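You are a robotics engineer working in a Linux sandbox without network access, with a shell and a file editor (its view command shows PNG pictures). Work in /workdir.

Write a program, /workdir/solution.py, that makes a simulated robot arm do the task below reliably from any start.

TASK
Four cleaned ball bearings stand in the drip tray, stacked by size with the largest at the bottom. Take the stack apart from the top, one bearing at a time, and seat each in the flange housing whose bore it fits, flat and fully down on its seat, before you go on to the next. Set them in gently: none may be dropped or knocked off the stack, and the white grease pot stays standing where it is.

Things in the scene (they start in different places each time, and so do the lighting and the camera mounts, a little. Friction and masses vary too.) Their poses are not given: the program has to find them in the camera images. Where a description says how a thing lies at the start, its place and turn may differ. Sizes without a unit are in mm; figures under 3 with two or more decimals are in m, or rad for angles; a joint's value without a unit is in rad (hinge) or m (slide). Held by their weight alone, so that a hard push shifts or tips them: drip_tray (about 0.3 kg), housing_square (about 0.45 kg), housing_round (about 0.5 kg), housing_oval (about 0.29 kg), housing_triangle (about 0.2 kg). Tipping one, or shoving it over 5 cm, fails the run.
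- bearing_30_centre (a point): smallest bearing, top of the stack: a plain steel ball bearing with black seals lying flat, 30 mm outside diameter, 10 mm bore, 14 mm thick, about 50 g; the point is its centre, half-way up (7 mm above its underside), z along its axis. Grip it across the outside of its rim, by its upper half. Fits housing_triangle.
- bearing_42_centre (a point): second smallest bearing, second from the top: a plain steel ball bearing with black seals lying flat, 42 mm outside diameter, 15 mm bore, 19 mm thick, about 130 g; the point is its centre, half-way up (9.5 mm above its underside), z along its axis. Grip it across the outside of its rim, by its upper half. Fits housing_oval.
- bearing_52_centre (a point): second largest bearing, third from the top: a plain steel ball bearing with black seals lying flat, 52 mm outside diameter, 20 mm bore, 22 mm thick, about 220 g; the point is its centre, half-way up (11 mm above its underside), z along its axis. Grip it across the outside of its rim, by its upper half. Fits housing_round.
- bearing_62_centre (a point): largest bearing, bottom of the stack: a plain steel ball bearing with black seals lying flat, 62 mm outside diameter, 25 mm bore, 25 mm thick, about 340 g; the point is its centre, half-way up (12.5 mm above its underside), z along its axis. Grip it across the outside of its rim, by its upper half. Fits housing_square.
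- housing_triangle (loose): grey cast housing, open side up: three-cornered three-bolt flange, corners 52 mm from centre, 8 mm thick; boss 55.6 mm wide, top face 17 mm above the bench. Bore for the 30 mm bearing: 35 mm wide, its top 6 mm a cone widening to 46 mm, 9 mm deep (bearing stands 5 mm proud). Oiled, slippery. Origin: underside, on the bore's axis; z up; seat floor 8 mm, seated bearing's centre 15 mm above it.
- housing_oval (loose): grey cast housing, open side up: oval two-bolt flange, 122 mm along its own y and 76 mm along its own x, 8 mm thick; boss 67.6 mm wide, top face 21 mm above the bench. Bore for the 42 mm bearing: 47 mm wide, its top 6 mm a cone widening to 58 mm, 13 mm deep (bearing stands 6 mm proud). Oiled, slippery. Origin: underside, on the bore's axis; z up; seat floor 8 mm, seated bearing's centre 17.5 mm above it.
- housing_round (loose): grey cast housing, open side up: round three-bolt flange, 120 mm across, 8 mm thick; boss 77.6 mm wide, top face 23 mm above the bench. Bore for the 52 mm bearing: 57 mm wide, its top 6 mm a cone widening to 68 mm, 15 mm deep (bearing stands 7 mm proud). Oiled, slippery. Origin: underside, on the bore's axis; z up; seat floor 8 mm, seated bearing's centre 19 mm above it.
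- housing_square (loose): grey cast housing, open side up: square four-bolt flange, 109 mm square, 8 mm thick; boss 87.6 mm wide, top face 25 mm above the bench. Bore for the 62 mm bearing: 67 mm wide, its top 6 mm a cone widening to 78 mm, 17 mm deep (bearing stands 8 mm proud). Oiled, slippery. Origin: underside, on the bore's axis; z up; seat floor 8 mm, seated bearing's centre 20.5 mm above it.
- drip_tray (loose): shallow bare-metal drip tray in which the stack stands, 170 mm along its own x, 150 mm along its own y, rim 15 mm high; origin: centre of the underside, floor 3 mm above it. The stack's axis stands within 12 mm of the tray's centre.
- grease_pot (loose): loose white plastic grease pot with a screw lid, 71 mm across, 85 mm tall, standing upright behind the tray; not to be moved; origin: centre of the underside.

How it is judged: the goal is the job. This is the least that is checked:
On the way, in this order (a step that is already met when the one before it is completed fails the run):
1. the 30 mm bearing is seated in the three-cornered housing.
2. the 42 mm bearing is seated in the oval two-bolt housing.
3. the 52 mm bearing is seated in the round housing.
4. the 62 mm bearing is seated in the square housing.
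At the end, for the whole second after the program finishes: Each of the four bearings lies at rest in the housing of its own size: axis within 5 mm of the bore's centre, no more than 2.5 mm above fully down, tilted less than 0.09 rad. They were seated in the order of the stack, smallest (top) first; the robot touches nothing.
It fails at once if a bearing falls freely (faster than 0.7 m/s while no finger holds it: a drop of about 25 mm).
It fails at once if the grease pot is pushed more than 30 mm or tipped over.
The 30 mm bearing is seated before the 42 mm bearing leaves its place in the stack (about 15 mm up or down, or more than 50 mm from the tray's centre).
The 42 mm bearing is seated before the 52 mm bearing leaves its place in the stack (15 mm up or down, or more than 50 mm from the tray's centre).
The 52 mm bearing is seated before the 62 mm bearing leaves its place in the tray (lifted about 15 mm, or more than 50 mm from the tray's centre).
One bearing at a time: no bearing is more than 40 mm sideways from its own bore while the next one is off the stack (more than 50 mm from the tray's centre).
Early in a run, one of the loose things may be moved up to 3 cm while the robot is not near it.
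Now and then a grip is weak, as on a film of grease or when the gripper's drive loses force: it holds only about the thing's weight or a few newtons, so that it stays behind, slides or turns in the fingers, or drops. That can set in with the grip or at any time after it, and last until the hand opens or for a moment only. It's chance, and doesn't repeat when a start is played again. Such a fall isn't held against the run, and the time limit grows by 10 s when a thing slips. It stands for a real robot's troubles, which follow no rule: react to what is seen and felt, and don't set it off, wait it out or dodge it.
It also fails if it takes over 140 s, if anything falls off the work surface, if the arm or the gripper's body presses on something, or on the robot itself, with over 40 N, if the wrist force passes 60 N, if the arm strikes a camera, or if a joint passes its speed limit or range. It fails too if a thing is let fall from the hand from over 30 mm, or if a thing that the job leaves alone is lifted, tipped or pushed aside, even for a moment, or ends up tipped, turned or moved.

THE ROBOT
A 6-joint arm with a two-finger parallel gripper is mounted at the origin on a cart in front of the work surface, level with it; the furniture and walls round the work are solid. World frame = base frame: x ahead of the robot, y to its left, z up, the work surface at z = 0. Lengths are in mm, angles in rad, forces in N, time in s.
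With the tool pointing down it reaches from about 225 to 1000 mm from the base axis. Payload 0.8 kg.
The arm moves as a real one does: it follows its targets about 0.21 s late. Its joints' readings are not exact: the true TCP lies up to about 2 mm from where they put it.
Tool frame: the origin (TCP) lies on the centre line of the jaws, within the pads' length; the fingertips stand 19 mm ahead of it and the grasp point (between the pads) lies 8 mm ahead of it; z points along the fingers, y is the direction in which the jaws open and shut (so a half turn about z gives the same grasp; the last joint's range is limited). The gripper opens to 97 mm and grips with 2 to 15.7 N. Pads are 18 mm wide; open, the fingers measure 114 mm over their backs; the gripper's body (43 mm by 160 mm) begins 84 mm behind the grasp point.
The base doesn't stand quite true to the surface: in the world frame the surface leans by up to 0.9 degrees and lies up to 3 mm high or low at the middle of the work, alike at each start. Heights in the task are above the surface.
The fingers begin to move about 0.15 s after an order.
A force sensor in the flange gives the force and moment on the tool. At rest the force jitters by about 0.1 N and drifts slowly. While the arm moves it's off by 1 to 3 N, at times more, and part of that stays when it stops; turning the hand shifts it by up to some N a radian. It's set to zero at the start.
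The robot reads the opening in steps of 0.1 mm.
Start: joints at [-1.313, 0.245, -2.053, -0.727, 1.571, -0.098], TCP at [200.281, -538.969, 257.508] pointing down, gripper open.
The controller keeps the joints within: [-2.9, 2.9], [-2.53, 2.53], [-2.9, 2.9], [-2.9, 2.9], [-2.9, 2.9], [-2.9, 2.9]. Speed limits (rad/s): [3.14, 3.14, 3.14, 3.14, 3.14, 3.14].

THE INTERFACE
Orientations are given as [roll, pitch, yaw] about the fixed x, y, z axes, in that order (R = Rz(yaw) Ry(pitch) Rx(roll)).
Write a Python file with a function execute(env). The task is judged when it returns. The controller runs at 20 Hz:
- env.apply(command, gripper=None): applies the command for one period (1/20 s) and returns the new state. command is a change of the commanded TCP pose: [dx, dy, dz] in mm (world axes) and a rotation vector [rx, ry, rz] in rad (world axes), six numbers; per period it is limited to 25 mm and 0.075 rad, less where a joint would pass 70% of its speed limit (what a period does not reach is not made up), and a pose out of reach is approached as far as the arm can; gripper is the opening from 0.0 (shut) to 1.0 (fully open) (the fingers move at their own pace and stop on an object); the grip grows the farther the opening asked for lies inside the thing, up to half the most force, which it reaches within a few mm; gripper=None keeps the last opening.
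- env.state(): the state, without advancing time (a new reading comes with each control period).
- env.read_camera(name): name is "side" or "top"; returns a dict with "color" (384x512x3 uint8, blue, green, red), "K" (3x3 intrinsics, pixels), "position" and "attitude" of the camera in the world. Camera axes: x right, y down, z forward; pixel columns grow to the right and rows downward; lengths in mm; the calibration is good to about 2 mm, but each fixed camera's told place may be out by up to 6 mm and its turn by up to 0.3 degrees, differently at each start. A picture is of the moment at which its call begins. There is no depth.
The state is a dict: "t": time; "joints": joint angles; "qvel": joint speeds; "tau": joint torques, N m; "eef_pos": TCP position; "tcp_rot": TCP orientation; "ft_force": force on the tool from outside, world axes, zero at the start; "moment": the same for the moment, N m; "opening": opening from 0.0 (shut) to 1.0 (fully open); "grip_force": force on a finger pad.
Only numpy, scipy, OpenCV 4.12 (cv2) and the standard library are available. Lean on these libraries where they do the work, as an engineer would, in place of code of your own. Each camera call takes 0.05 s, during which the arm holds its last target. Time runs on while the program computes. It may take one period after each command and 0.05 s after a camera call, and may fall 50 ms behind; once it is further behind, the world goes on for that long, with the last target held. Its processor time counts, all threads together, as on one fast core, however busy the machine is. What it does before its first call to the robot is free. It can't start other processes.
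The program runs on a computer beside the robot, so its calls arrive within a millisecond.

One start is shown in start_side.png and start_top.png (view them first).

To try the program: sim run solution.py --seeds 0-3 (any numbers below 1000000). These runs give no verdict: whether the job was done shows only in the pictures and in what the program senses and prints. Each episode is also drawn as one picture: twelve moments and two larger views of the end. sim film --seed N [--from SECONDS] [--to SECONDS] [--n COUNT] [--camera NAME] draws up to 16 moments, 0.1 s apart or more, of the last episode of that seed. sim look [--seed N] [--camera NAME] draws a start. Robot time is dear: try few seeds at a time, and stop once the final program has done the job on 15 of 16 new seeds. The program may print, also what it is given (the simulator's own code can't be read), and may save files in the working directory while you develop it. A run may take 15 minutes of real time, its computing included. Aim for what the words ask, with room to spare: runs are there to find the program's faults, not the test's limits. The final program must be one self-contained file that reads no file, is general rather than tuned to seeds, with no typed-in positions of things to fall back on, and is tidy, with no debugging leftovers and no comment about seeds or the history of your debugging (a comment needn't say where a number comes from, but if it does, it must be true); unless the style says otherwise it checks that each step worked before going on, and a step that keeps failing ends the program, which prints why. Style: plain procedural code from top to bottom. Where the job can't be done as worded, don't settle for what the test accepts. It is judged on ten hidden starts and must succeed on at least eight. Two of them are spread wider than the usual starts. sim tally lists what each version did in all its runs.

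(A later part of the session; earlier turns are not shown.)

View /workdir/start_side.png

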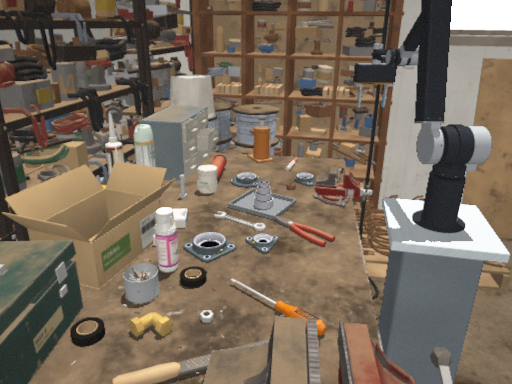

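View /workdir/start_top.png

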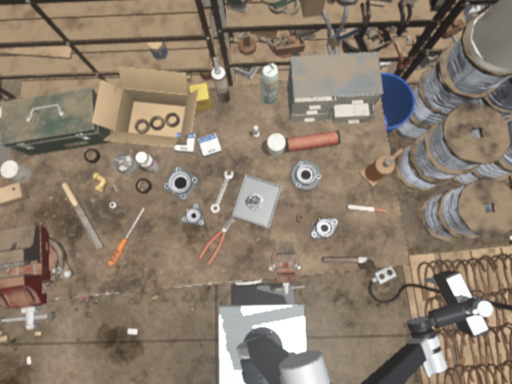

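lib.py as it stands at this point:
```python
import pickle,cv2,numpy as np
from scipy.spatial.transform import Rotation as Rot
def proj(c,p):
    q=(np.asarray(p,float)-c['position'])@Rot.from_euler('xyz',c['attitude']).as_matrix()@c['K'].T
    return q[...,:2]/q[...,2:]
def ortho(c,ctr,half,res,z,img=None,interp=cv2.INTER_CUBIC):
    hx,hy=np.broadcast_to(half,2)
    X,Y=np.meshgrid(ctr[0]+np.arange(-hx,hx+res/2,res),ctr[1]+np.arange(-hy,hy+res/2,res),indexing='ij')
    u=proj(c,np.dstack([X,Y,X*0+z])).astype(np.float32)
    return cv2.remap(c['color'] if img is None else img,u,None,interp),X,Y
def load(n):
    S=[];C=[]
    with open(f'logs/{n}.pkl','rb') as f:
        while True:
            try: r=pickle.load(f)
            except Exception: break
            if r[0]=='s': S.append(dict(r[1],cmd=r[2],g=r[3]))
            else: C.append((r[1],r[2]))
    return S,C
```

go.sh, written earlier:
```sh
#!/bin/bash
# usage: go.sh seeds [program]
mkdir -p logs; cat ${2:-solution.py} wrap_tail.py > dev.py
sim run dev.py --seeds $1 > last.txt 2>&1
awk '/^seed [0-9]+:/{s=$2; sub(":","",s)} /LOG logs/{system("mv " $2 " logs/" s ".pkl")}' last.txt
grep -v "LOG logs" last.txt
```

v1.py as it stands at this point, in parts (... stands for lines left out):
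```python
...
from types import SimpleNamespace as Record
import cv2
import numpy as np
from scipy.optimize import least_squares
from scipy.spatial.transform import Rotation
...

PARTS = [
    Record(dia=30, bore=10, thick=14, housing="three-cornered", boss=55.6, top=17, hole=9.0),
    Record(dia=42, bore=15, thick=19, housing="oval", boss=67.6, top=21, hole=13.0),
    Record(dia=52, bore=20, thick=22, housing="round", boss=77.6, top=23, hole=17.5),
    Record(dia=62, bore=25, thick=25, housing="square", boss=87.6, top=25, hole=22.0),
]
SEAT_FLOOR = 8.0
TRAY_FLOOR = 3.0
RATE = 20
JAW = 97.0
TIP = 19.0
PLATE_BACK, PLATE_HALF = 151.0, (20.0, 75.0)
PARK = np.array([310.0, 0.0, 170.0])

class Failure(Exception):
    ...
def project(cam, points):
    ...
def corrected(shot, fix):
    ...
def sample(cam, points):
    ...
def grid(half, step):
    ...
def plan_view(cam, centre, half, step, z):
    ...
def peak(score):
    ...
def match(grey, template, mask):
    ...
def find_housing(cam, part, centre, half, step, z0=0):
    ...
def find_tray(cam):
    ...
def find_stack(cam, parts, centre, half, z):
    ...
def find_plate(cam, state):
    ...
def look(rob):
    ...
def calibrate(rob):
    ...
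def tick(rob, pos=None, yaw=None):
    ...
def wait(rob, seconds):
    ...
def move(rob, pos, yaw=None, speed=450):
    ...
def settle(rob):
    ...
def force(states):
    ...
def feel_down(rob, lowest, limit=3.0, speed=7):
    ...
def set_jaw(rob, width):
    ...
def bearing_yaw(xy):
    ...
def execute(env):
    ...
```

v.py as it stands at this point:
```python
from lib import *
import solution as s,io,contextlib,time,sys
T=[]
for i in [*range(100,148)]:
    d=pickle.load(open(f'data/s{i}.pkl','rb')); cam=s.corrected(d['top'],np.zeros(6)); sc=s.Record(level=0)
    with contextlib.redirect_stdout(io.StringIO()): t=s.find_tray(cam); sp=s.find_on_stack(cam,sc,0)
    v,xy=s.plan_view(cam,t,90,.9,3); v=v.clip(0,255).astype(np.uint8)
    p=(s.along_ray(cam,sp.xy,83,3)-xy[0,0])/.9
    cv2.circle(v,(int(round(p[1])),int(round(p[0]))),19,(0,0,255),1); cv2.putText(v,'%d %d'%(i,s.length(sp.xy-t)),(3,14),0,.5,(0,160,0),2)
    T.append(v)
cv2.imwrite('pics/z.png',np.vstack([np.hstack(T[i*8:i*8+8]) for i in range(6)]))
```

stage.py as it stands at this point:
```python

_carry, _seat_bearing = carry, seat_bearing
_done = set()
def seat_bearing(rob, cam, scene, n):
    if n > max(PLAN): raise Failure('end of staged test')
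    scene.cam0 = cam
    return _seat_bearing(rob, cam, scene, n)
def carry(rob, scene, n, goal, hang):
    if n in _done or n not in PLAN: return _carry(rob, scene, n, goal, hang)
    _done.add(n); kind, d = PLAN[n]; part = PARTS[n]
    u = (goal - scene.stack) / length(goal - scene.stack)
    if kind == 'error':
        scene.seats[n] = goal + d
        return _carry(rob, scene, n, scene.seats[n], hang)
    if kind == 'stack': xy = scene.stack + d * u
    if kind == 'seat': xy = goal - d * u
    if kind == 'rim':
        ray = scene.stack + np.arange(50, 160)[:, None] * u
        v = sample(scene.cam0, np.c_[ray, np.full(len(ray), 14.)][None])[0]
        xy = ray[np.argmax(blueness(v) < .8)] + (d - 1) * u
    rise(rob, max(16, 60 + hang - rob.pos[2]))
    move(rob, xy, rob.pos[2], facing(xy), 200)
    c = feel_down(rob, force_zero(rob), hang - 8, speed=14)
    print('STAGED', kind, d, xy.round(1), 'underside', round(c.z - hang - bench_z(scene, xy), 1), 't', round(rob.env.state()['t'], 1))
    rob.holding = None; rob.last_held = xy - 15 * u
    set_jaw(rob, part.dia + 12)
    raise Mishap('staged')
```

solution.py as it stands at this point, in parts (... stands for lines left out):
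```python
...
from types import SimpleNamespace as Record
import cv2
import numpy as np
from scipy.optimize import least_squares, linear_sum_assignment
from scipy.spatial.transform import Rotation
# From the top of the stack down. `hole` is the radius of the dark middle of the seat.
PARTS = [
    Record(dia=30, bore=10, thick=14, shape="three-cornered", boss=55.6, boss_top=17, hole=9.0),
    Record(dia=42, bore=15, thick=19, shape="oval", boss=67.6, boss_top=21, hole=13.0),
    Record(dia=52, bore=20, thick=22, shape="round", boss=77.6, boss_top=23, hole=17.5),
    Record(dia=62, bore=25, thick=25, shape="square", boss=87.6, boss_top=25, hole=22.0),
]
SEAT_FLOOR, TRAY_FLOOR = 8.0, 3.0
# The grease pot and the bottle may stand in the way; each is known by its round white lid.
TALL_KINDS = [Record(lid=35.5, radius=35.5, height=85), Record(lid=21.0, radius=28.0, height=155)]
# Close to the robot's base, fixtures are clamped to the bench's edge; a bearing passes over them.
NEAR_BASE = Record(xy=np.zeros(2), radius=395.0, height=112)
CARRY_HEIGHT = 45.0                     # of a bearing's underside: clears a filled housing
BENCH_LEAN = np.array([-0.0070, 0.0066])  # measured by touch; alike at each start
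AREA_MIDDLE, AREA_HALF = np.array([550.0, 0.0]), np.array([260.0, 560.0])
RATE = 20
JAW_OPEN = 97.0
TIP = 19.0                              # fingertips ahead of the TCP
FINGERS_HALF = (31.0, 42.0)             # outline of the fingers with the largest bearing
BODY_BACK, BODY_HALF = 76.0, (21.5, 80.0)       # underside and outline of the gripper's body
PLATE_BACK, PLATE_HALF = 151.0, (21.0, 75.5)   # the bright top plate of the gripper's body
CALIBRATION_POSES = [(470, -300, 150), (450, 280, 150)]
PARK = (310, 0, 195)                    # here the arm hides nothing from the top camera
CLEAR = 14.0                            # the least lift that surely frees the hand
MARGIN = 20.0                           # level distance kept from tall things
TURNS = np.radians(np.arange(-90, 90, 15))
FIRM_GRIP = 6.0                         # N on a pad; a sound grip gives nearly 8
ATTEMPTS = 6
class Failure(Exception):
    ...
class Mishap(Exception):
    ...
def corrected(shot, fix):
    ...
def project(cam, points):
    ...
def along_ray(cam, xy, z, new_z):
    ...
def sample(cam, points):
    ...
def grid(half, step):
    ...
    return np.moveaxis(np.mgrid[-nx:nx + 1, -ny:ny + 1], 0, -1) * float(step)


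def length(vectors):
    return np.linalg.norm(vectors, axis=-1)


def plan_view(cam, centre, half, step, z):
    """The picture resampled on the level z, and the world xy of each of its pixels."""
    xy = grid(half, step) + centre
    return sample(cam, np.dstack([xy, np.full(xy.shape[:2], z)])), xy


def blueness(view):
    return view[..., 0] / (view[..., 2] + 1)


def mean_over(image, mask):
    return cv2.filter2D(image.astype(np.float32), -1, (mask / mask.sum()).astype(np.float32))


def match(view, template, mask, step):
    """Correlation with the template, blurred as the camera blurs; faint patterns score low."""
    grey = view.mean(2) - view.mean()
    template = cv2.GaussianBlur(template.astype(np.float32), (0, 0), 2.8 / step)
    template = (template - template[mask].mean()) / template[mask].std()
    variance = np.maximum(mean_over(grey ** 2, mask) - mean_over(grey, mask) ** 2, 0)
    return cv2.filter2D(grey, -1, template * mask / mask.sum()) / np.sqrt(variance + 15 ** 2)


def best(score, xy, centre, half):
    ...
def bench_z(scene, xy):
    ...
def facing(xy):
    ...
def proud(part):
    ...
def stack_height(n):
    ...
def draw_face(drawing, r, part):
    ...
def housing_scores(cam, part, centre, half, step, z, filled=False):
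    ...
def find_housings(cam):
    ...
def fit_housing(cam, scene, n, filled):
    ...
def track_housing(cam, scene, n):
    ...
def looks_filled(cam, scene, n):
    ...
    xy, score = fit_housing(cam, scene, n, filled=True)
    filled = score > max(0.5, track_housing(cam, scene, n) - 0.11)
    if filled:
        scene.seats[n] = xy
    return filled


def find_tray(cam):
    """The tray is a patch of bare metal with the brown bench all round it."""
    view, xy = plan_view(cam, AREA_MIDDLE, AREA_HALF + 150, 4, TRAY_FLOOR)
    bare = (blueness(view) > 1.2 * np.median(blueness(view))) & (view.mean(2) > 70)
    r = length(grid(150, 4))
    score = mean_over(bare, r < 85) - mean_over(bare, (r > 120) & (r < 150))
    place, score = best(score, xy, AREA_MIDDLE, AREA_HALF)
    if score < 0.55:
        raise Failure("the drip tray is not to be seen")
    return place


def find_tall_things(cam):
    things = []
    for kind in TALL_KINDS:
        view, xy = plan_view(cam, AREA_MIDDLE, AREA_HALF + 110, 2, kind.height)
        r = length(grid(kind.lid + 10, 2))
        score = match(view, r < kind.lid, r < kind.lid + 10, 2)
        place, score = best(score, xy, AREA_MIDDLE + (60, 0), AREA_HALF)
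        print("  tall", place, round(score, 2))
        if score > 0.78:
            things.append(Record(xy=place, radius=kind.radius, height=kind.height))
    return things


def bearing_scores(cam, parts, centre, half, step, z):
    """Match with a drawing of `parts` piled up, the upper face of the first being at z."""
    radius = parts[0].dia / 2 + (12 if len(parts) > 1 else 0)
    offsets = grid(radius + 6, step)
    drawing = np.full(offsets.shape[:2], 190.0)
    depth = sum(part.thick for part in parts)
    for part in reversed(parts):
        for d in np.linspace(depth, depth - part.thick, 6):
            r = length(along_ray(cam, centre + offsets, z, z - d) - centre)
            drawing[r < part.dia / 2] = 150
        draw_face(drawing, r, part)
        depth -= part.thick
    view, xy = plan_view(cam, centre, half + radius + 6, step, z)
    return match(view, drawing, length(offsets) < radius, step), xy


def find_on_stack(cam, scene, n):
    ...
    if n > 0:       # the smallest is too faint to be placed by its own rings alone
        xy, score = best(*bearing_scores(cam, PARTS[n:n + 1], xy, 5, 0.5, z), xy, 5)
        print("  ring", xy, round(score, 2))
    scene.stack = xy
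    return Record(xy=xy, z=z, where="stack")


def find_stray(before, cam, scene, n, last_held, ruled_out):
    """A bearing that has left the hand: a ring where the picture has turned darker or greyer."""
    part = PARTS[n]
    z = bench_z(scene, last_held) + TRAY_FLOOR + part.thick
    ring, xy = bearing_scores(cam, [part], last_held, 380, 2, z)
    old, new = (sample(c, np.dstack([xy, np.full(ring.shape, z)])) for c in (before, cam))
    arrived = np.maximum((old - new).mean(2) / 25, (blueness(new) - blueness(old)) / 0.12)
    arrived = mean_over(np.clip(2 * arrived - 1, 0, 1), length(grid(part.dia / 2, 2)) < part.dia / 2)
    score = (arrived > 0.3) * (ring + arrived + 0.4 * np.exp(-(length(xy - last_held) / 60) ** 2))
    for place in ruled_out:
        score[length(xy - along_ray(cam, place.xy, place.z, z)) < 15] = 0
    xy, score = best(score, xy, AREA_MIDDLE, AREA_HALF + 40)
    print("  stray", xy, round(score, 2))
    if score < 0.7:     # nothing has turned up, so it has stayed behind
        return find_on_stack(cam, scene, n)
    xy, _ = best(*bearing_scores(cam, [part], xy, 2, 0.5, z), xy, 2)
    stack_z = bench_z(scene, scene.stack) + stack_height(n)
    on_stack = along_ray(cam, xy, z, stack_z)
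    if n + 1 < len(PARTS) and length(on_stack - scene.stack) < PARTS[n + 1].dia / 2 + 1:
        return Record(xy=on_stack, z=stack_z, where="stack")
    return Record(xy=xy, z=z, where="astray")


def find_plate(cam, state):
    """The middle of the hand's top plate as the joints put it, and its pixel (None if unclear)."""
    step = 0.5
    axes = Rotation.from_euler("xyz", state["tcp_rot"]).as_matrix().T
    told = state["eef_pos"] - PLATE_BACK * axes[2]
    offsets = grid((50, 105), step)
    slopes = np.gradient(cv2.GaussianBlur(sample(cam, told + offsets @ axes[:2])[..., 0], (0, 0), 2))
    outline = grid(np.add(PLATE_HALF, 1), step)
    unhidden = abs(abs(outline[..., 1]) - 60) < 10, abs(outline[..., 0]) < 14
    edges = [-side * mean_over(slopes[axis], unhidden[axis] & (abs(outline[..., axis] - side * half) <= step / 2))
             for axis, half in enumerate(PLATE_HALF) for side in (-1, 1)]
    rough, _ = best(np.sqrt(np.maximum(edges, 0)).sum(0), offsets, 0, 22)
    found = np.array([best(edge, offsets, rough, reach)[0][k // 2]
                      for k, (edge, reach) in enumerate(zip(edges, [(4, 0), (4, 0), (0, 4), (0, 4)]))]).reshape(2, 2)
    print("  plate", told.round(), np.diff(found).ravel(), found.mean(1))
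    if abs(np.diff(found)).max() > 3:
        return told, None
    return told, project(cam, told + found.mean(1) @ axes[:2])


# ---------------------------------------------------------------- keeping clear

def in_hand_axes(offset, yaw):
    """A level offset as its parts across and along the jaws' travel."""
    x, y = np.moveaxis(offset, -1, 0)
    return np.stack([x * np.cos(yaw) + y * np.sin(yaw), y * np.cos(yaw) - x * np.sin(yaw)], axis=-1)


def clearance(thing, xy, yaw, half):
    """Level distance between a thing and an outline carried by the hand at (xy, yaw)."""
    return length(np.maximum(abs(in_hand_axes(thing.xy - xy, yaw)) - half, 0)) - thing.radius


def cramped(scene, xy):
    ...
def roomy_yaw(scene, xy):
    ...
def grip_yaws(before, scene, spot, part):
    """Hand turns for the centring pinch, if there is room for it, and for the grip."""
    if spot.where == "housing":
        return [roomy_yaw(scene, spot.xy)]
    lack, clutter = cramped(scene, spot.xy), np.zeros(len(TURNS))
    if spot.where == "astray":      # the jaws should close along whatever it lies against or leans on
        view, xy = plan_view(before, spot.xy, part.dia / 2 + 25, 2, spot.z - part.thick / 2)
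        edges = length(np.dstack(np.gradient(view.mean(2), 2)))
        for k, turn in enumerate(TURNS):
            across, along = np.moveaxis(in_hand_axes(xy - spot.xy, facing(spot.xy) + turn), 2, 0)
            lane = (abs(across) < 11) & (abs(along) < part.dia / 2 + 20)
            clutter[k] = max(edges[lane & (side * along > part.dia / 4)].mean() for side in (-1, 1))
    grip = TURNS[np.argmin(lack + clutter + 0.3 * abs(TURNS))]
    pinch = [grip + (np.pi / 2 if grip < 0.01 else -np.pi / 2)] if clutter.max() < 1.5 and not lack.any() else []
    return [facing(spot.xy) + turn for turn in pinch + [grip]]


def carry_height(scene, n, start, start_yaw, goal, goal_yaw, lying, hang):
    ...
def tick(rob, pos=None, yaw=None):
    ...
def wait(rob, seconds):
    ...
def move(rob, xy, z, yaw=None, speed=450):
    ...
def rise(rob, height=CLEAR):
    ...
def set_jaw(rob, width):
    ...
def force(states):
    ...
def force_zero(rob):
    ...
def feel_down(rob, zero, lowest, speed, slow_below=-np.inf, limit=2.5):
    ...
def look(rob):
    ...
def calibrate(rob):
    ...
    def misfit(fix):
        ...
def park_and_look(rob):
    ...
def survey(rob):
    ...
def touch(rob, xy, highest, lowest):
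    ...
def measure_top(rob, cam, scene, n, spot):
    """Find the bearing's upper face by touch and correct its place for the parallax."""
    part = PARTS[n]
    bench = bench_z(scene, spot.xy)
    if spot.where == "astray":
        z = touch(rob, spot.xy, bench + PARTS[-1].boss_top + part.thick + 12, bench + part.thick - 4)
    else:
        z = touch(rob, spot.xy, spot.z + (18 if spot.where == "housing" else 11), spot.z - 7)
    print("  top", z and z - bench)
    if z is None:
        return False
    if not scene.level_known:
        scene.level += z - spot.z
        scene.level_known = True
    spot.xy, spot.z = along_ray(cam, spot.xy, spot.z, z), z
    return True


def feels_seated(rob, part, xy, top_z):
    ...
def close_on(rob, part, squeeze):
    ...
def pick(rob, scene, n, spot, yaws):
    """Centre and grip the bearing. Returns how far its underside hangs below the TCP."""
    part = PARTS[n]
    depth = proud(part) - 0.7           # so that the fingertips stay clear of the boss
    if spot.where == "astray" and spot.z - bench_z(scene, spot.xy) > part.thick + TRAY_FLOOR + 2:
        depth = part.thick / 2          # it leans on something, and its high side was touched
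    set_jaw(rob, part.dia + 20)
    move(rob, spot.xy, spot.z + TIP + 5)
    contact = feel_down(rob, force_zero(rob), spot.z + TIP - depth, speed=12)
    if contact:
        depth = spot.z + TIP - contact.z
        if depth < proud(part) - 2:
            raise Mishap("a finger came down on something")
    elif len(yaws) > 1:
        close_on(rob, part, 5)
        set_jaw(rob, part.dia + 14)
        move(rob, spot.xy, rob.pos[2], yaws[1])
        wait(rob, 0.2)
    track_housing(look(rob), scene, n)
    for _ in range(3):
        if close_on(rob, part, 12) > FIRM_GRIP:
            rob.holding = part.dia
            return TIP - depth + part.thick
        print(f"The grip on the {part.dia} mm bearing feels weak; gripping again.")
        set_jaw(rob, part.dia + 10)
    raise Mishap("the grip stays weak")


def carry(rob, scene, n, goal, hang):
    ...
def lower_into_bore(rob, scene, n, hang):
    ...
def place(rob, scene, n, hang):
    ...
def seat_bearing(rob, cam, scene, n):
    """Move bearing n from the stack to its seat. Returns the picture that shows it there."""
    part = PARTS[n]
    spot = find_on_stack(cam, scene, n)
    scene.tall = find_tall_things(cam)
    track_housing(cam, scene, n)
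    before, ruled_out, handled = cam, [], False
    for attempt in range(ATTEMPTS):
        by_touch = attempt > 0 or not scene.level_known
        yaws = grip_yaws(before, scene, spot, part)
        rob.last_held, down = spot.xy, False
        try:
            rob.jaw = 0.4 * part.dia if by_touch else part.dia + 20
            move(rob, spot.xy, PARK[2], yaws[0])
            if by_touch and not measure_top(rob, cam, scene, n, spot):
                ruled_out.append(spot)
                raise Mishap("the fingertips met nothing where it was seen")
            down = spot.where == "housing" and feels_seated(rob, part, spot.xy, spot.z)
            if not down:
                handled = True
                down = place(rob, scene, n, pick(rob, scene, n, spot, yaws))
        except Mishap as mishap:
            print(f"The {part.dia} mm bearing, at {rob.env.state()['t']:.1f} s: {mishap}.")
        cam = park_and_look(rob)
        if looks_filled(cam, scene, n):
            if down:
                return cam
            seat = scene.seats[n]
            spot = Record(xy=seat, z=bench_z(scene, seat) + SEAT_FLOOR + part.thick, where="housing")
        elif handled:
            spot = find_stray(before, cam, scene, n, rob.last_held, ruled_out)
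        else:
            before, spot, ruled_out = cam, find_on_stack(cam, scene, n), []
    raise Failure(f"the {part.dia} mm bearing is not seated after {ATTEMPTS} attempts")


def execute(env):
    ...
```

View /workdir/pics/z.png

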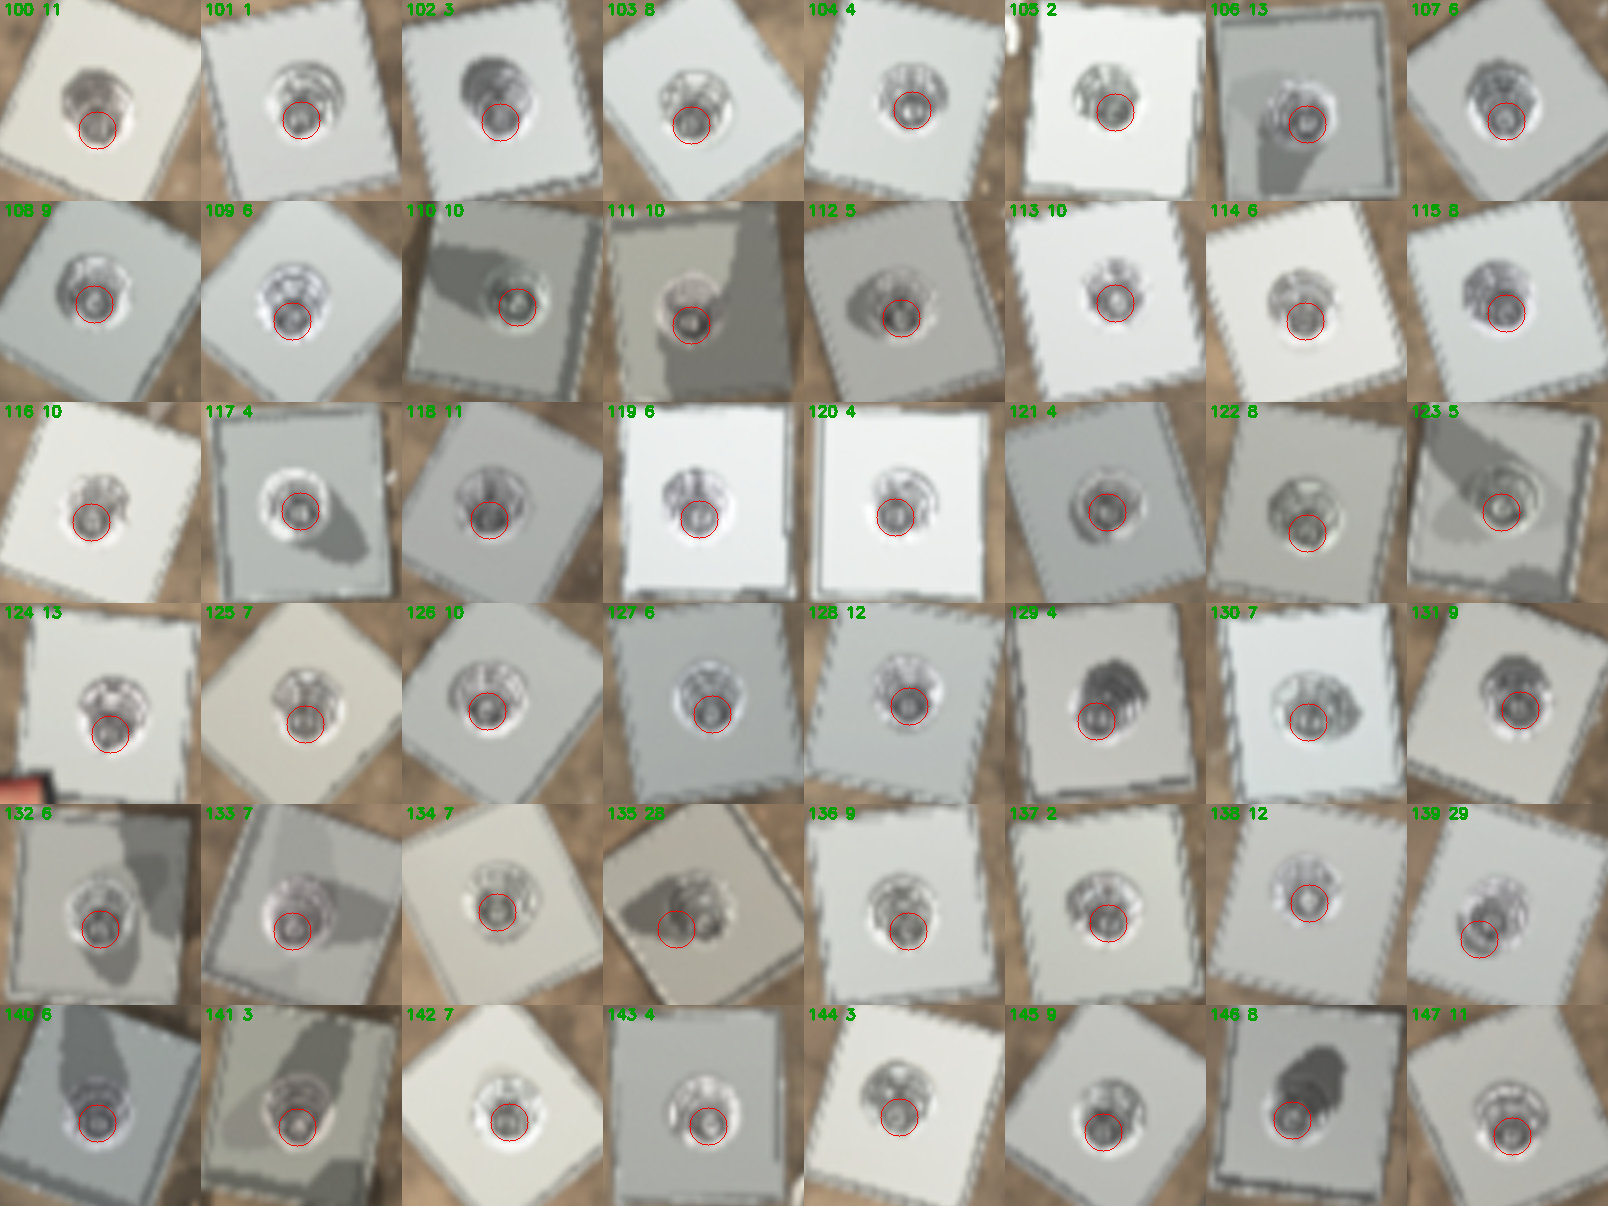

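```bash
cd /workdir; python3 - <<'E'
s=open('solution.py').read()
i=s.index("def find_tray"); j=s.index("def find_tall_things")
s=s[:i]+'''def find_tray(cam):
    """The tray's centre: it is a rectangle of bare metal with the brown bench all round it."""
    view, xy = plan_view(cam, AREA_MIDDLE, AREA_HALF + 150, 4, TRAY_RIM / 2)
    bench = np.median(blueness(view))
    r = length(grid(150, 4))
    bare = blueness(view) > 1.2 * bench
    score = mean_over(bare & (view.mean(2) > 70), r < 85) - mean_over(bare, (r > 120) & (r < 150))
    rough, score = best(score, xy, AREA_MIDDLE, AREA_HALF)
    if score < 0.5:
        raise Failure("the drip tray is not to be seen")
    view, xy = plan_view(cam, rough, 150, 2, TRAY_RIM / 2)
    bare = np.clip((blueness(view) / bench - 1.05) / 0.25, 0, 1)
    fits = []
    for yaw in np.radians(np.arange(0, 180, 5)):
        outside = (abs(turned(grid(124, 2), yaw)) - TRAY_HALF).max(2)
        score = mean_over(bare, abs(outside + 4) < 4) - mean_over(bare, abs(outside - 4) < 4)
        fits.append(best(score, xy, rough, 28))
    return max(fits, key=lambda fit: fit[1])[0]


'''+s[j:]
s=s.replace("SEAT_FLOOR, TRAY_FLOOR = 8.0, 3.0","SEAT_FLOOR = 8.0\nTRAY_FLOOR, TRAY_RIM, TRAY_HALF = 3.0, 15.0, (85.0, 75.0)")
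i=s.index("def in_hand_axes"); j=s.index("def clearance")
s=s[:i]+s[j:]
s=s.replace("in_hand_axes","turned").replace("def plan_view",'''def turned(offset, yaw):
    """A level offset in axes turned by yaw; for the hand these run across and along the jaws."""
    x, y = np.moveaxis(offset, -1, 0)
    return np.stack([x * np.cos(yaw) + y * np.sin(yaw), y * np.cos(yaw) - x * np.sin(yaw)], axis=-1)


def plan_view''')
open('solution.py','w').write(s)
E
cat > exp.py <<'E'
from lib import *
import solution as s,io,contextlib,time,sys
from solution import *
def scores(cam,parts,centre,half,step,z,hp,margin,wall,ground,blur):
    offsets=grid(56,step); drawing=np.full(offsets.shape[:2],float(ground)); depth=sum(p.thick for p in parts)
    mask=np.zeros(drawing.shape,bool)
    for part in reversed(parts):
        for d in np.linspace(depth,depth-part.thick,6):
            r=length(along_ray(cam,centre+offsets,z,z-d)-centre); drawing[r<part.dia/2]=wall
            if margin<0: mask|=r<part.dia/2+3
        draw_face(drawing,r,part); depth-=part.thick
    if margin>=0: mask=length(offsets)<parts[0].dia/2+margin
    view,xy=plan_view(cam,centre,half+56,step,z)
    g=np.log(view.mean(2)+10); t=np.log(cv2.GaussianBlur(drawing.astype(np.float32),(0,0),blur/step)+10)
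    if hp: g=g-cv2.GaussianBlur(g,(0,0),hp/step); t=t-cv2.GaussianBlur(t,(0,0),hp/step)
    t=(t-t[mask].mean())/t[mask].std()
    var=mean_over(g**2,mask)-mean_over(g,mask)**2
    return cv2.filter2D(g,-1,t*mask/mask.sum())/np.sqrt(np.maximum(var,0)+.02**2),xy
if __name__=='__main__':
  D=[]
  t0=time.time()
  for i in [*range(12),*range(100,148)]:
    d=pickle.load(open(f'data/s{i}.pkl','rb')); cam=s.corrected(d['top'],np.zeros(6)); D.append((i,cam,find_tray(cam)))
  print((time.time()-t0)/60)
  R={}
  for hp in (0,3,5,8):
    for margin in (3,12,-1):
      out=[]
      for i,cam,t in D:
        sc,xy=scores(cam,PARTS,t,32,1,83,hp,margin,150,190,2.8)
        p,v=best(sc,xy,t,32); sc2=np.where(length(xy-p)>6,sc,-1); out.append((*p,v,best(sc2,xy,t,32)[1],length(p-t)))
      R[hp,margin]=np.array(out)
  med=np.median([r[:,:2] for r in R.values()],0)
  for k,r in R.items():
    e=length(r[:,:2]-med); print(k,'score min %.2f mean %.2f margin min %.2f mean %.2f'%(r[:,2].min(),r[:,2].mean(),(r[:,2]-r[:,3]).min(),(r[:,2]-r[:,3]).mean()),'dev %.2f'%np.median(e),[(D[j][0],int(e[j])) for j in np.where(e>2.5)[0]])
  print(np.sort(length(med-[d[2] for d in D])).round())
E
python3 exp.py
```

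```text
0.22081131140391033
(0, 3) score min 0.60 mean 0.79 margin min 0.01 mean 0.24 dev 1.00 [(123, 26), (132, 36)]
(0, 12) score min 0.57 mean 0.80 margin min 0.02 mean 0.17 dev 1.00 [(123, 25), (135, 25), (146, 20)]
(0, -1) score min 0.41 mean 0.70 margin min 0.00 mean 0.13 dev 1.00 [(100, 25), (102, 26), (123, 25), (129, 25), (135, 25), (146, 22)]
(3, 3) score min 0.48 mean 0.65 margin min 0.08 mean 0.28 dev 1.00 []
(3, 12) score min 0.45 mean 0.59 margin min 0.13 mean 0.32 dev 0.00 []
(3, -1) score min 0.37 mean 0.51 margin min 0.08 mean 0.28 dev 0.50 []
(5, 3) score min 0.49 mean 0.71 margin min 0.03 mean 0.29 dev 0.00 []
(5, 12) score min 0.53 mean 0.69 margin min 0.13 mean 0.35 dev 0.00 []
(5, -1) score min 0.44 mean 0.61 margin min 0.08 mean 0.31 dev 0.00 []
(8, 3) score min 0.52 mean 0.74 margin min 0.05 mean 0.32 dev 0.00 []
(8, 12) score min 0.50 mean 0.75 margin min 0.05 mean 0.32 dev 0.00 []
(8, -1) score min 0.41 mean 0.66 margin min 0.09 mean 0.29 dev 0.50 []
[ 1.  1.  1.  2.  2.  2.  2.  3.  3.  3.  4.  4.  4.  4.  4.  5.  5.  5.
  5.  5.  5.  5.  6.  6.  6.  6.  7.  7.  7.  7.  7.  7.  7.  8.  8.  8.
  8.  8.  8.  8.  8.  8.  8.  8.  8.  8.  8.  9.  9.  9.  9.  9.  9.  9.
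 10. 10. 10. 11. 12. 12.]
```

```bash
cd /workdir; python3 - <<'E'
s=open('solution.py').read()
def sub(a,b):
    global s
    assert s.count(a)==1,a
    s=s.replace(a,b)
def rep(a,b,new):
    global s
    i=s.index(a); j=s.index(b,i)
    s=s[:i]+new+s[j:]
rep("def match(","def best(",'''def fine_detail(grey, step):
    """What is left of a picture when shadows and other broad shading are divided out."""
    level = 750 * np.log(np.maximum(grey, 0) + 10)
    return level - cv2.GaussianBlur(level, (0, 0), 5 / step)


def match(view, template, mask, step, fine=False):
    """Correlation with the template, blurred as the camera blurs; faint patterns score low."""
    grey = view.mean(2)
    template = cv2.GaussianBlur(template.astype(np.float32), (0, 0), 2.8 / step)
    if fine:
        grey, template = fine_detail(grey, step), fine_detail(template, step)
    grey = grey - grey.mean()
    template = (template - template[mask].mean()) / template[mask].std()
    variance = np.maximum(mean_over(grey ** 2, mask) - mean_over(grey, mask) ** 2, 0)
    return cv2.filter2D(grey, -1, template * mask / mask.sum()) / np.sqrt(variance + 15 ** 2)


''')
rep("def bearing_scores","def find_stray",'''def bearing_scores(cam, parts, centre, half, step, z, in_tray=False):
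    """Match with a drawing of `parts` piled up, the upper face of the first being at z."""
    radius = parts[0].dia / 2 + (12 if in_tray else 0)
    offsets = grid(radius + 15, step)
    drawing = np.full(offsets.shape[:2], 190.0)
    depth = sum(part.thick for part in parts)
    for part in reversed(parts):
        for d in np.linspace(depth, depth - part.thick, 6):
            r = length(along_ray(cam, centre + offsets, z, z - d) - centre)
            drawing[r < part.dia / 2] = 150
        draw_face(drawing, r, part)
        depth -= part.thick
    view, xy = plan_view(cam, centre, half + radius + 15, step, z)
    return match(view, drawing, length(offsets) < radius, step, fine=in_tray), xy


def find_on_stack(cam, scene, n):
    """The bearing on top of the stack: its axis and the z of its upper face."""
    tray = find_tray(cam)
    z = bench_z(scene, tray) + stack_height(n)
    xy, score = best(*bearing_scores(cam, PARTS[n:], tray, 18, 0.5, z, in_tray=True), tray, 18)
    print("  stack", xy, round(score, 2))
    if score < 0.25:
        raise Failure(f"the {PARTS[n].dia} mm bearing is not to be seen on the stack")
    scene.stack = xy
    return Record(xy=xy, z=z, where="stack")


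''')
open('solution.py','w').write(s)
E
cat > v.py <<'E'
from lib import *
import solution as s,io,contextlib,time,sys
np.set_printoptions(suppress=True,precision=2,linewidth=200)
for i in (0,1,5,6,100,111,119,124,131,135):
    S,C=load(i)
    cams=[(q['t'],s.corrected(c,np.zeros(6))) for q,c in C if abs(q['eef_pos'][0]-310)<5][1:]
    if i<2: cams=cams[1:]
    if i==100: cams=[cams[k] for k in (0,1,6,7)]
    if i==135: cams=cams[:1]
    f=io.StringIO()
    with contextlib.redirect_stdout(f):
        for n,(t,cam) in enumerate(cams[:4]): t=time.time(); s.find_on_stack(cam,s.Record(level=0),n)
    print(i,f.getvalue().replace('\n','').replace('stack',''),round(time.time()-t,2))
E
python3 v.py
```

```text
0    [619.5  34.5] 0.72   [620.   33.5] 0.8   [621.5  35. ] 0.88   [622.5  34.5] 0.94 0.22
1    [582.   44.5] 0.8   [581.5  44.5] 0.79   [581.  44.] 0.88   [580.  44.] 0.93 0.29
5    [569.5 -18.5] 0.6   [569.5 -18. ] 0.7   [571.5 -18. ] 0.82   [569.  -16.5] 0.92 0.23
6    [664.  -96.5] 0.68   [663.5 -96.5] 0.81   [665.5 -97. ] 0.85   [666.5 -96. ] 0.89 0.25
100    [592.5 -62. ] 0.71   [592.  -62.5] 0.76   [592.5 -63.5] 0.84   [591.5 -64.5] 0.89 0.3
111    [ 589.  -102.5] 0.75   [ 588.5 -103. ] 0.82   [ 588. -105.] 0.91   [ 587. -105.] 0.94 0.22
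119    [552.5  26.5] 0.68   [552.5  26. ] 0.72   [552.5  25.5] 0.82   [553.   26.5] 0.89 0.24
124    [693.5 -66. ] 0.72   [693. -65.] 0.8   [694.5 -64. ] 0.84   [694.5 -63.5] 0.92 0.24
131    [449.5  32.5] 0.72   [450.   32.5] 0.73   [449.   32.5] 0.85   [448.   31.5] 0.91 0.26
135    [609.  80.] 0.52 0.28
```

```bash
cd /workdir; (cat solution.py; cat <<'E'

def seat_bearing(rob, cam, scene, n):
    import pickle
    part = PARTS[0]; spot = find_on_stack(cam, scene, 0); home = spot.xy.copy(); out = []
    for d in ((0, 0), (3, -2), (-5, 4), (-3, -9), (9, 2)):
        y = facing(home); rob.jaw = 50
        move(rob, spot.xy, 140, y + np.pi / 2)
        pick(rob, scene, 0, spot, [y + np.pi / 2, y]); rise(rob)
        spot.xy = home + d; move(rob, spot.xy, rob.pos[2]); feel_down(rob, force_zero(rob), 80, 10)
        rob.holding = None; true = rob.env.state()['eef_pos'][:2]; set_jaw(rob, 42); rise(rob)
        out.append((true, park_and_look(rob)))
    pickle.dump((cam, scene, out), open('shift_%d.pkl' % home[0], 'wb'))
    raise Failure('done')
E
) > staged.py; for k in 135 129; do ./go.sh $k staged.py | head -2; done
cat > v.py <<'E'
from lib import *
import solution as s,io,contextlib,glob
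np.set_printoptions(suppress=True,precision=1,linewidth=200)
for fn in glob.glob('shift_*.pkl'):
    before,sc,out=pickle.load(open(fn,'rb')); home=sc.stack.copy()
    for true,cam in out:
        sc.stack=home; f=io.StringIO()
        with contextlib.redirect_stdout(f): sp=s.find_stray(before,cam,sc,0,home,[])
        r=[]
        for parts in (s.PARTS,s.PARTS[:1]):
            p,v=s.best(*s.bearing_scores(cam,parts,home,20,.5,sp.z,True),home,20); r+=[p-true,round(float(v),2)]
        print(true-home,sp.where,sp.xy-true,f.getvalue().split('\n')[0][-5:],*r)
E
python3 v.py
```

```text
seed 135: ran (84.0 s, 0.4 s of it while the program computed)
  peaks (forces smoothed over 0.04 s; joint_speed as a share of its limit): {'wrist_N': 7.0, 'joint_speed': 0.42}
seed 129: ran (84.03 s, 0.43 s of it while the program computed)
  peaks (forces smoothed over 0.04 s; joint_speed as a share of its limit): {'wrist_N': 6.1, 'joint_speed': 0.45}
[ 0.7 -0.4] stack [-0.7  0.4]  0.64 [-0.7  0.4] 0.73 [0.3 0.9] 0.38
[ 3.6 -2.4] stack [-0.4  0.6] ] 1.1 [-1.6  0.9] 0.64 [-1.1  0.9] 0.35
[-5.4  3.9] stack [ 5.7 -8. ]  1.07 [ 6.4 -4.9] 0.58 [ 5.4 -7.4] 0.31
[-2.4 -9.4] stack [1.3 0.9]  0.99 [-17.6  16.9] 0.33 [ 1.9 15.9] 0.47
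[9.6 1.6] stack [-1.2 -0.1]  1.45 [-1.6 -0.6] 0.49 [-0.6 -0.1] 0.42
[ 0.6 -0.1] stack [0.4 0.6]  -0.0 [0.4 0.6] 0.54 [-0.6  1.6] 0.45
[ 3.6 -2.2] stack [-9.1  7.4]  1.04 [-1.1  2.2] 0.55 [-8.6  7.2] 0.43
[-4.5  3.8] stack [ 8.5 -6.3]  1.09 [ 6.  -3.8] 0.52 [-2.   1.2] 0.3
[-2.2 -9.2] stack [ 7.2 12.9]  0.99 [ 4.2 12.7] 0.5 [-0.8 15.2] 0.46
[9.6 1.8] stack [-1.3  0.5]  1.17 [-3.1  0.2] 0.41 [-21.1 -20.3] 0.34
```

```bash
cd /workdir; python3 - <<'E'
s=open('solution.py').read()
def sub(a,b):
    global s
    assert s.count(a)==1,a
    s=s.replace(a,b)
def rep(a,b,new):
    global s
    i=s.index(a); j=s.index(b,i)
    s=s[:i]+new+s[j:]
sub('''    scene.stack = xy
    return Record(xy=xy, z=z, where="stack")''','''    scene.stack = xy
    return Record(xy=xy, z=z, where="stack", drift=np.zeros(2))''')
rep("    if score < 0.7:     # nothing","# ---------------------------------------------------------------- keeping",'''    stack_z = bench_z(scene, scene.stack) + stack_height(n)
    over_stack = n + 1 < len(PARTS) and (
        length(along_ray(cam, xy, z, stack_z) - scene.stack) < PARTS[n + 1].dia / 2 + 1
        or length(xy - scene.stack) < PARTS[-1].dia / 2)
    if score < 0.7 or over_stack:       # it has stayed behind, perhaps dragged towards last_held
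        return Record(xy=scene.stack, z=stack_z, where="stack", drift=last_held - scene.stack)
    xy, _ = best(*bearing_scores(cam, [part], xy, 2, 0.5, z), xy, 2)
    return Record(xy=xy, z=z, where="astray")


''')
sub('''    grip = TURNS[np.argmin(lack + clutter + 0.3 * abs(TURNS))]
''','''    wanted = 0
    if spot.where == "stack" and length(spot.drift) > 3:    # the pinch should push it back to the middle
        wanted = facing(spot.drift) - facing(spot.xy)
    grip = TURNS[np.argmin(lack + clutter + 0.4 * abs(np.sin(TURNS - wanted)))]
''')
rep('''    if spot.where == "astray":
        z = touch''','''    print("  top"''','''    highest, lowest = spot.z + 11, spot.z - 7
    if spot.where == "housing":
        highest += 8
    elif spot.where == "astray":
        beside_stack = length(spot.xy - scene.stack) < PARTS[-1].dia / 2 + 25
        highest += max(PARTS[-1].boss_top, stack_height(n + 1) * beside_stack)
    z = touch(rob, spot.xy, highest, lowest)
''')
sub('''    bench = bench_z(scene, spot.xy)
    highest''','''    highest''')
sub('''    part = PARTS[n]
    highest''','''    highest''')
sub('z and z - bench)','z and z - bench_z(scene, spot.xy))')
sub('''    set_jaw(rob, part.dia + 20)
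    move(rob, spot.xy, spot.z + TIP + 5)''','''    set_jaw(rob, approach_opening(part, spot))
    move(rob, spot.xy, spot.z + TIP + 5)''')
sub("if by_touch else part.dia + 20","if by_touch else approach_opening(part, spot)")
sub("def pick(",'''def approach_opening(part, spot):
    """Wider for a bearing that may lie anywhere on the one below it."""
    return min(part.dia + (44 if spot.where == "stack" and spot.drift.any() else 20), JAW_OPEN)


def pick(''')
sub('''        set_jaw(rob, part.dia + 14)
        move''','''        set_jaw(rob, part.dia + 18)
        move''')
open('solution.py','w').write(s)
E
. ./st.sh; cat > fmt.sh <<'E'
sed 's/np.float64//g; s/housing False/hF/g; s/housing True/hT/g' | grep -v -e drawn -e plate -e printed: -e "  tall" -e "  housings" | awk '/^seed|The|Stopped|peaks/{printf "\n%s\n",$0;next}{gsub(/ +/," ");printf "%s |",$0}' | grep -v '^$'
E
sed -i 's/rob.last_held = xy - 15 \* u/rob.last_held = xy + 8 * u/' stage.py
st 129 "{0:('stack',12),1:('seat',12)}"; st 135 "{0:('stack',5),2:('stack',40)}"; st 146 "{0:('seat',34),1:('seat',48)}"
```

```text
seed 129: stopped at 0.05 s: the program stopped with an error, or used up its computing time (0.05 s)
  peaks (forces smoothed over 0.04 s; joint_speed as a share of its limit): {'wrist_N': 0.01, 'joint_speed': 0.0}
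 Traceback (most recent call last): | File "/workdir/dev.py", line 698, in execute | _execute(Proxy()) | ~~~~~~~~^^^^^^^^^ | File "/workdir/dev.py", line 651, in execute | calibrate(rob) | ~~~~~~~~~^^^^^ | File "/workdir/dev.py", line 430, in calibrate | ^^^^^^^^^^ |1 run |
seed 135: stopped at 0.05 s: the program stopped with an error, or used up its computing time (0.05 s)
  peaks (forces smoothed over 0.04 s; joint_speed as a share of its limit): {'wrist_N': 0.01, 'joint_speed': 0.0}
 Traceback (most recent call last): | File "/workdir/dev.py", line 698, in execute | _execute(Proxy()) | ~~~~~~~~^^^^^^^^^ | File "/workdir/dev.py", line 651, in execute | calibrate(rob) | ~~~~~~~~~^^^^^ | File "/workdir/dev.py", line 430, in calibrate | ^^^^^^^^^^ |1 run |
seed 146: stopped at 0.05 s: the program stopped with an error, or used up its computing time (0.05 s)
  peaks (forces smoothed over 0.04 s; joint_speed as a share of its limit): {'wrist_N': 0.01, 'joint_speed': 0.0}
 Traceback (most recent call last): | File "/workdir/dev.py", line 698, in execute | _execute(Proxy()) | ~~~~~~~~^^^^^^^^^ | File "/workdir/dev.py", line 651, in execute | calibrate(rob) | ~~~~~~~~~^^^^^ | File "/workdir/dev.py", line 430, in calibrate | ^^^^^^^^^^ |1 run |
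```

```bash
cd /workdir; python3 - <<'E'
s=open('solution.py').read()
s=s.replace("# ---------------------------------------------------------------- keeping",'''def find_plate(cam, state):
    """The middle of the hand's top plate as the joints put it, and its pixel (None if unclear)."""
    step = 0.5
    axes = Rotation.from_euler("xyz", state["tcp_rot"]).as_matrix().T
    told = state["eef_pos"] - PLATE_BACK * axes[2]
    offsets = grid((50, 105), step)
    slopes = np.gradient(cv2.GaussianBlur(sample(cam, told + offsets @ axes[:2])[..., 0], (0, 0), 2))
    outline = grid(np.add(PLATE_HALF, 1), step)
    unhidden = abs(abs(outline[..., 1]) - 60) < 10, abs(outline[..., 0]) < 14    # by the wrist
    edges = {(axis, side): -side * mean_over(slopes[axis], unhidden[axis] & (outline[..., axis] == side * half))
             for axis, half in enumerate(PLATE_HALF) for side in (-1, 1)}
    rough, _ = best(sum(np.sqrt(np.maximum(edge, 0)) for edge in edges.values()), offsets, 0, 22)
    # Each edge on its own gives the plate's shift; opposite edges must agree.
    shifts = np.array([[best(edges[axis, side], offsets, rough, 4 * np.eye(2)[axis])[0][axis]
                        for side in (-1, 1)] for axis in (0, 1)])
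    print("  plate", told.round(), np.diff(shifts).ravel(), shifts.mean(1))
    if abs(np.diff(shifts)).max() > 3:
        return told, None
    return told, project(cam, told + shifts.mean(1) @ axes[:2])


# ---------------------------------------------------------------- keeping''')
open('solution.py','w').write(s)
E
cat > chk.py <<'E'
import solution as s,dis,builtins,types,pickle,numpy as np
def walk(c):
    for i in dis.get_instructions(c):
        if i.opname=='LOAD_GLOBAL': assert hasattr(s,i.argval) or hasattr(builtins,i.argval),i.argval
    for k in c.co_consts:
        if isinstance(k,types.CodeType): walk(k)
walk(compile(open('solution.py').read(),'s','exec'))
d=pickle.load(open('data/s0.pkl','rb')); print(s.find_plate(s.corrected(d['top'],np.zeros(6)),d['s']))
E
. ./st.sh; python3 chk.py && { st 129 "{0:('stack',12),1:('seat',12)}"; st 135 "{0:('stack',5),2:('stack',40)}"; st 146 "{0:('seat',34),1:('seat',48)}"; }
```

```text
  plate [ 200. -539.  408.] [-2. -1.] [ 1. -2.]
(array([ 200.23659727, -538.82314412,  407.74547887]), array([463.95017961, 307.82481718]))
seed 129: ran (83.88 s, 0.92 s of it while the program computed)
  peaks (forces smoothed over 0.04 s; joint_speed as a share of its limit): {'wrist_N': 7.87, 'joint_speed': 0.45}
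 stack [558.5 -93.5] 0.64 | hF [412. 437.5] 0.93 | top 83.16119229448255 | grip 29.0 7.8 | hF [412. 437.5] 0.93 | grip 29.2 4.6 |
    The grip on the 30 mm bearing feels weak; gripping again.
 grip 29.0 7.8 | STAGED stack 12 [555.3 -81.9] underside 69.0 t 23.7 |
    The 30 mm bearing, at 24.1 s: staged.
 hT [412.5 436. ] 0.58 | hF [412. 437.5] 0.93 | stray [565.18083831 -86.22030812] 1.02 | top 83.0537597309454 | grip 29.0 7.8 | hF [412. 437.5] 0.93 | grip 29.5 2.3 |
    The grip on the 30 mm bearing feels weak; gripping again.
 grip 29.0 7.8 | carry 45.0 | contact [412. 437.5] 0.53 [-0.4 -0.4 4.5] | hT [411. 436.5] 0.67 | hF [409. 438.] 0.59 |
    The 30 mm bearing is seated in the three-cornered housing (51 s).
 stack [558.5 -94. ] 0.75 | hF [604.5 216.5] 0.9 | grip 41.1 7.9 | hF [604.5 216.5] 0.9 | grip 41.1 7.8 | STAGED seat 12 [602.7 204.6] underside 20.8 t 67.2 |
    The 42 mm bearing, at 67.6 s: staged.
 hT [605. 219.5] 0.69 | hF [604. 224.5] 0.49 | top 27.126591484231103 | proud 6.051466754077232 | hT [605. 219.5] 0.64 | hF [602.5 223. ] 0.47 |
    The 42 mm bearing is seated in the oval housing (83 s).
    Stopped: end of staged test.
1 run |
seed 135: stopped at 140.01 s: out of time (140.01 s, 1.51 s of it while the program computed)
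  peaks (forces smoothed over 0.04 s; joint_speed as a share of its limit): {'wrist_N': 8.52, 'joint_speed': 0.45}
 stack [611.5 81.5] 0.52 | hF [473. 290.] 0.87 | top 83.09554949917371 | grip 29.0 7.8 | hF [473. 290.] 0.87 | grip 29.0 7.8 | STAGED stack 5 [608.7 85.7] underside 69.0 t 22.6 |
    The 30 mm bearing, at 23.0 s: staged.
 hT [472. 291.] 0.56 | hF [473. 290.] 0.87 | stray [628.3068852 86.32862408] 0.87 | top 83.09504900898385 | grip 29.0 7.8 | hF [473. 290.] 0.87 | grip 29.0 7.8 | carry 45.0 | contact [473. 290.] 0.44 [-0.6 -0.7 5.6] | hT [472. 290.5] 0.64 | hF [471.5 290. ] 0.58 |
    The 30 mm bearing is seated in the three-cornered housing (47 s).
 stack [612.5 82.5] 0.77 | hF [651.5 337. ] 0.83 | grip 41.3 7.9 | hF [651.5 337. ] 0.83 | grip 41.1 7.8 | carry 45.0 | contact [651.5 337. ] 0.07 [-0.5 -0.9 3.9] | hT [650. 337.] 0.64 | hF [648.5 337. ] 0.49 |
    The 42 mm bearing is seated in the oval housing (66 s).
 stack [611. 81.5] 0.87 | hF [ 650.5 -289.5] 0.92 | grip 51.5 7.8 | hF [ 650. -289.5] 0.92 | grip 51.6 7.9 | STAGED stack 40 [615.2 41.7] underside 28.0 t 80.3 |
    The 52 mm bearing, at 80.7 s: staged.
 hT [ 649.5 -286. ] 0.63 | hF [ 650. -289.5] 0.92 | stray [616.01817166 23.76303368] 1.39 | top 45.954211992880055 | hF [ 650. -289.5] 0.92 | grip 40.5 0.3 |
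    The 52 mm bearing, at 93.3 s: the fingers closed to 41 mm.
 hT [ 649.5 -286. ] 0.63 | hF [ 650. -289.5] 0.92 | stray [608.51817166 19.76303368] 1.61 | top 44.34549752962303 | hF [ 650. -289.5] 0.92 | grip 40.5 0.0 |
    The 52 mm bearing, at 106.2 s: the fingers closed to 41 mm.
 hT [ 649.5 -286. ] 0.63 | hF [ 650.5 -289.5] 0.92 | stray [600.01817166 26.26303368] 1.66 | top 25.101129575965505 |
    The 52 mm bearing, at 118.3 s: a finger came down on something.
 hT [ 649.5 -286. ] 0.63 | hF [ 650.5 -289.5] 0.92 | stray [600.01817166 26.26303368] 1.64 | top 25.095644202696896 |
    The 52 mm bearing, at 130.3 s: a finger came down on something.
 hT [ 649.5 -286. ] 0.63 | hF [ 650.5 -289.5] 0.92 | stray [599.51817166 26.26303368] 1.66 |1 run |
seed 146: ran (91.76 s, 0.91 s of it while the program computed)
  peaks (forces smoothed over 0.04 s; joint_speed as a share of its limit): {'wrist_N': 8.43, 'joint_speed': 0.45}
 stack [540. -70.] 0.69 | hF [ 627.5 -250.5] 0.82 | top 83.1932365796274 | grip 29.0 7.8 | hF [ 627.5 -250.5] 0.82 | grip 29.0 7.8 | STAGED seat 34 [ 612.7 -219.9] underside 16.7 t 27.2 |
    The 30 mm bearing, at 27.6 s: staged.
 hT [ 629. -251.5] 0.49 | hF [ 627.5 -250.5] 0.82 | stray [ 598.15847896 -201.10406231] 1.41 | top 13.980130524031617 | hF [ 630. -221.] 0.46 | grip 28.9 7.8 | carry 45.0 | contact [ 627.5 -250.5] -0.14 [0.5 0.1 4.2] | hT [ 627.5 -251. ] 0.62 | hF [ 625.5 -248. ] 0.48 |
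    The 30 mm bearing is seated in the three-cornered housing (50 s).
 stack [540.5 -70. ] 0.72 | hF [ 480.5 -334.5] 0.83 | grip 41.3 7.8 | hF [ 480.5 -334.5] 0.83 | grip 41.0 7.8 | STAGED seat 48 [ 491.1 -287.7] underside 21.0 t 66.0 |
    The 42 mm bearing, at 66.4 s: staged.
 hT [ 482.5 -336. ] 0.61 | hF [ 481. -335.] 0.82 | stray [ 485.34890726 -265.49106717] 1.66 | top 19.222464500833826 | hF [ 481. -340.5] 0.62 | grip 41.3 7.8 | carry 45.0 | contact [ 481. -335.] 0.23 [-0.4 -0.1 4.8] | hT [ 481. -335.] 0.66 | hF [ 476.5 -335. ] 0.46 |
    The 42 mm bearing is seated in the oval housing (90 s).
    Stopped: end of staged test.
1 run |
```

```bash
cd /workdir; cat > v.py <<'E'
from lib import *
S,C=load(135)
r=[]
for q,c in C:
    if q['t']>60 and abs(q['eef_pos'][0]-310)<5:
        im=ortho(c,(610,40),100,.5,25)[0]; cv2.putText(im,'%.0f'%q['t'],(5,20),0,.7,(0,0,255),2); r.append(im)
    elif q['t']>85: print(q['t'],q['eef_pos'],q['tcp_rot'])
cv2.imwrite('pics/z.png',np.hstack(r[:5]))
for q in S:
    if abs(q['t']-116)<.03: print(q['tcp_rot'])
E
python3 v.py; sim film --seed 135 --from 80 --to 119 --n 16 --camera side
```

View /workdir/pics/z.png

```text
91.4917 [612.13495293  22.97239106  54.11910898] [ 3.14139784e+00  1.66064860e-04 -1.00883470e+00]
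104.3583 [604.04694579  19.54293286  52.54402197] [ 3.14139143e+00  1.75952889e-04 -1.01405985e+00]
[-3.14076460e+00 -1.44279757e-03 -7.41591836e-01]
picture: /workdir/pics/part_1_135.png
```

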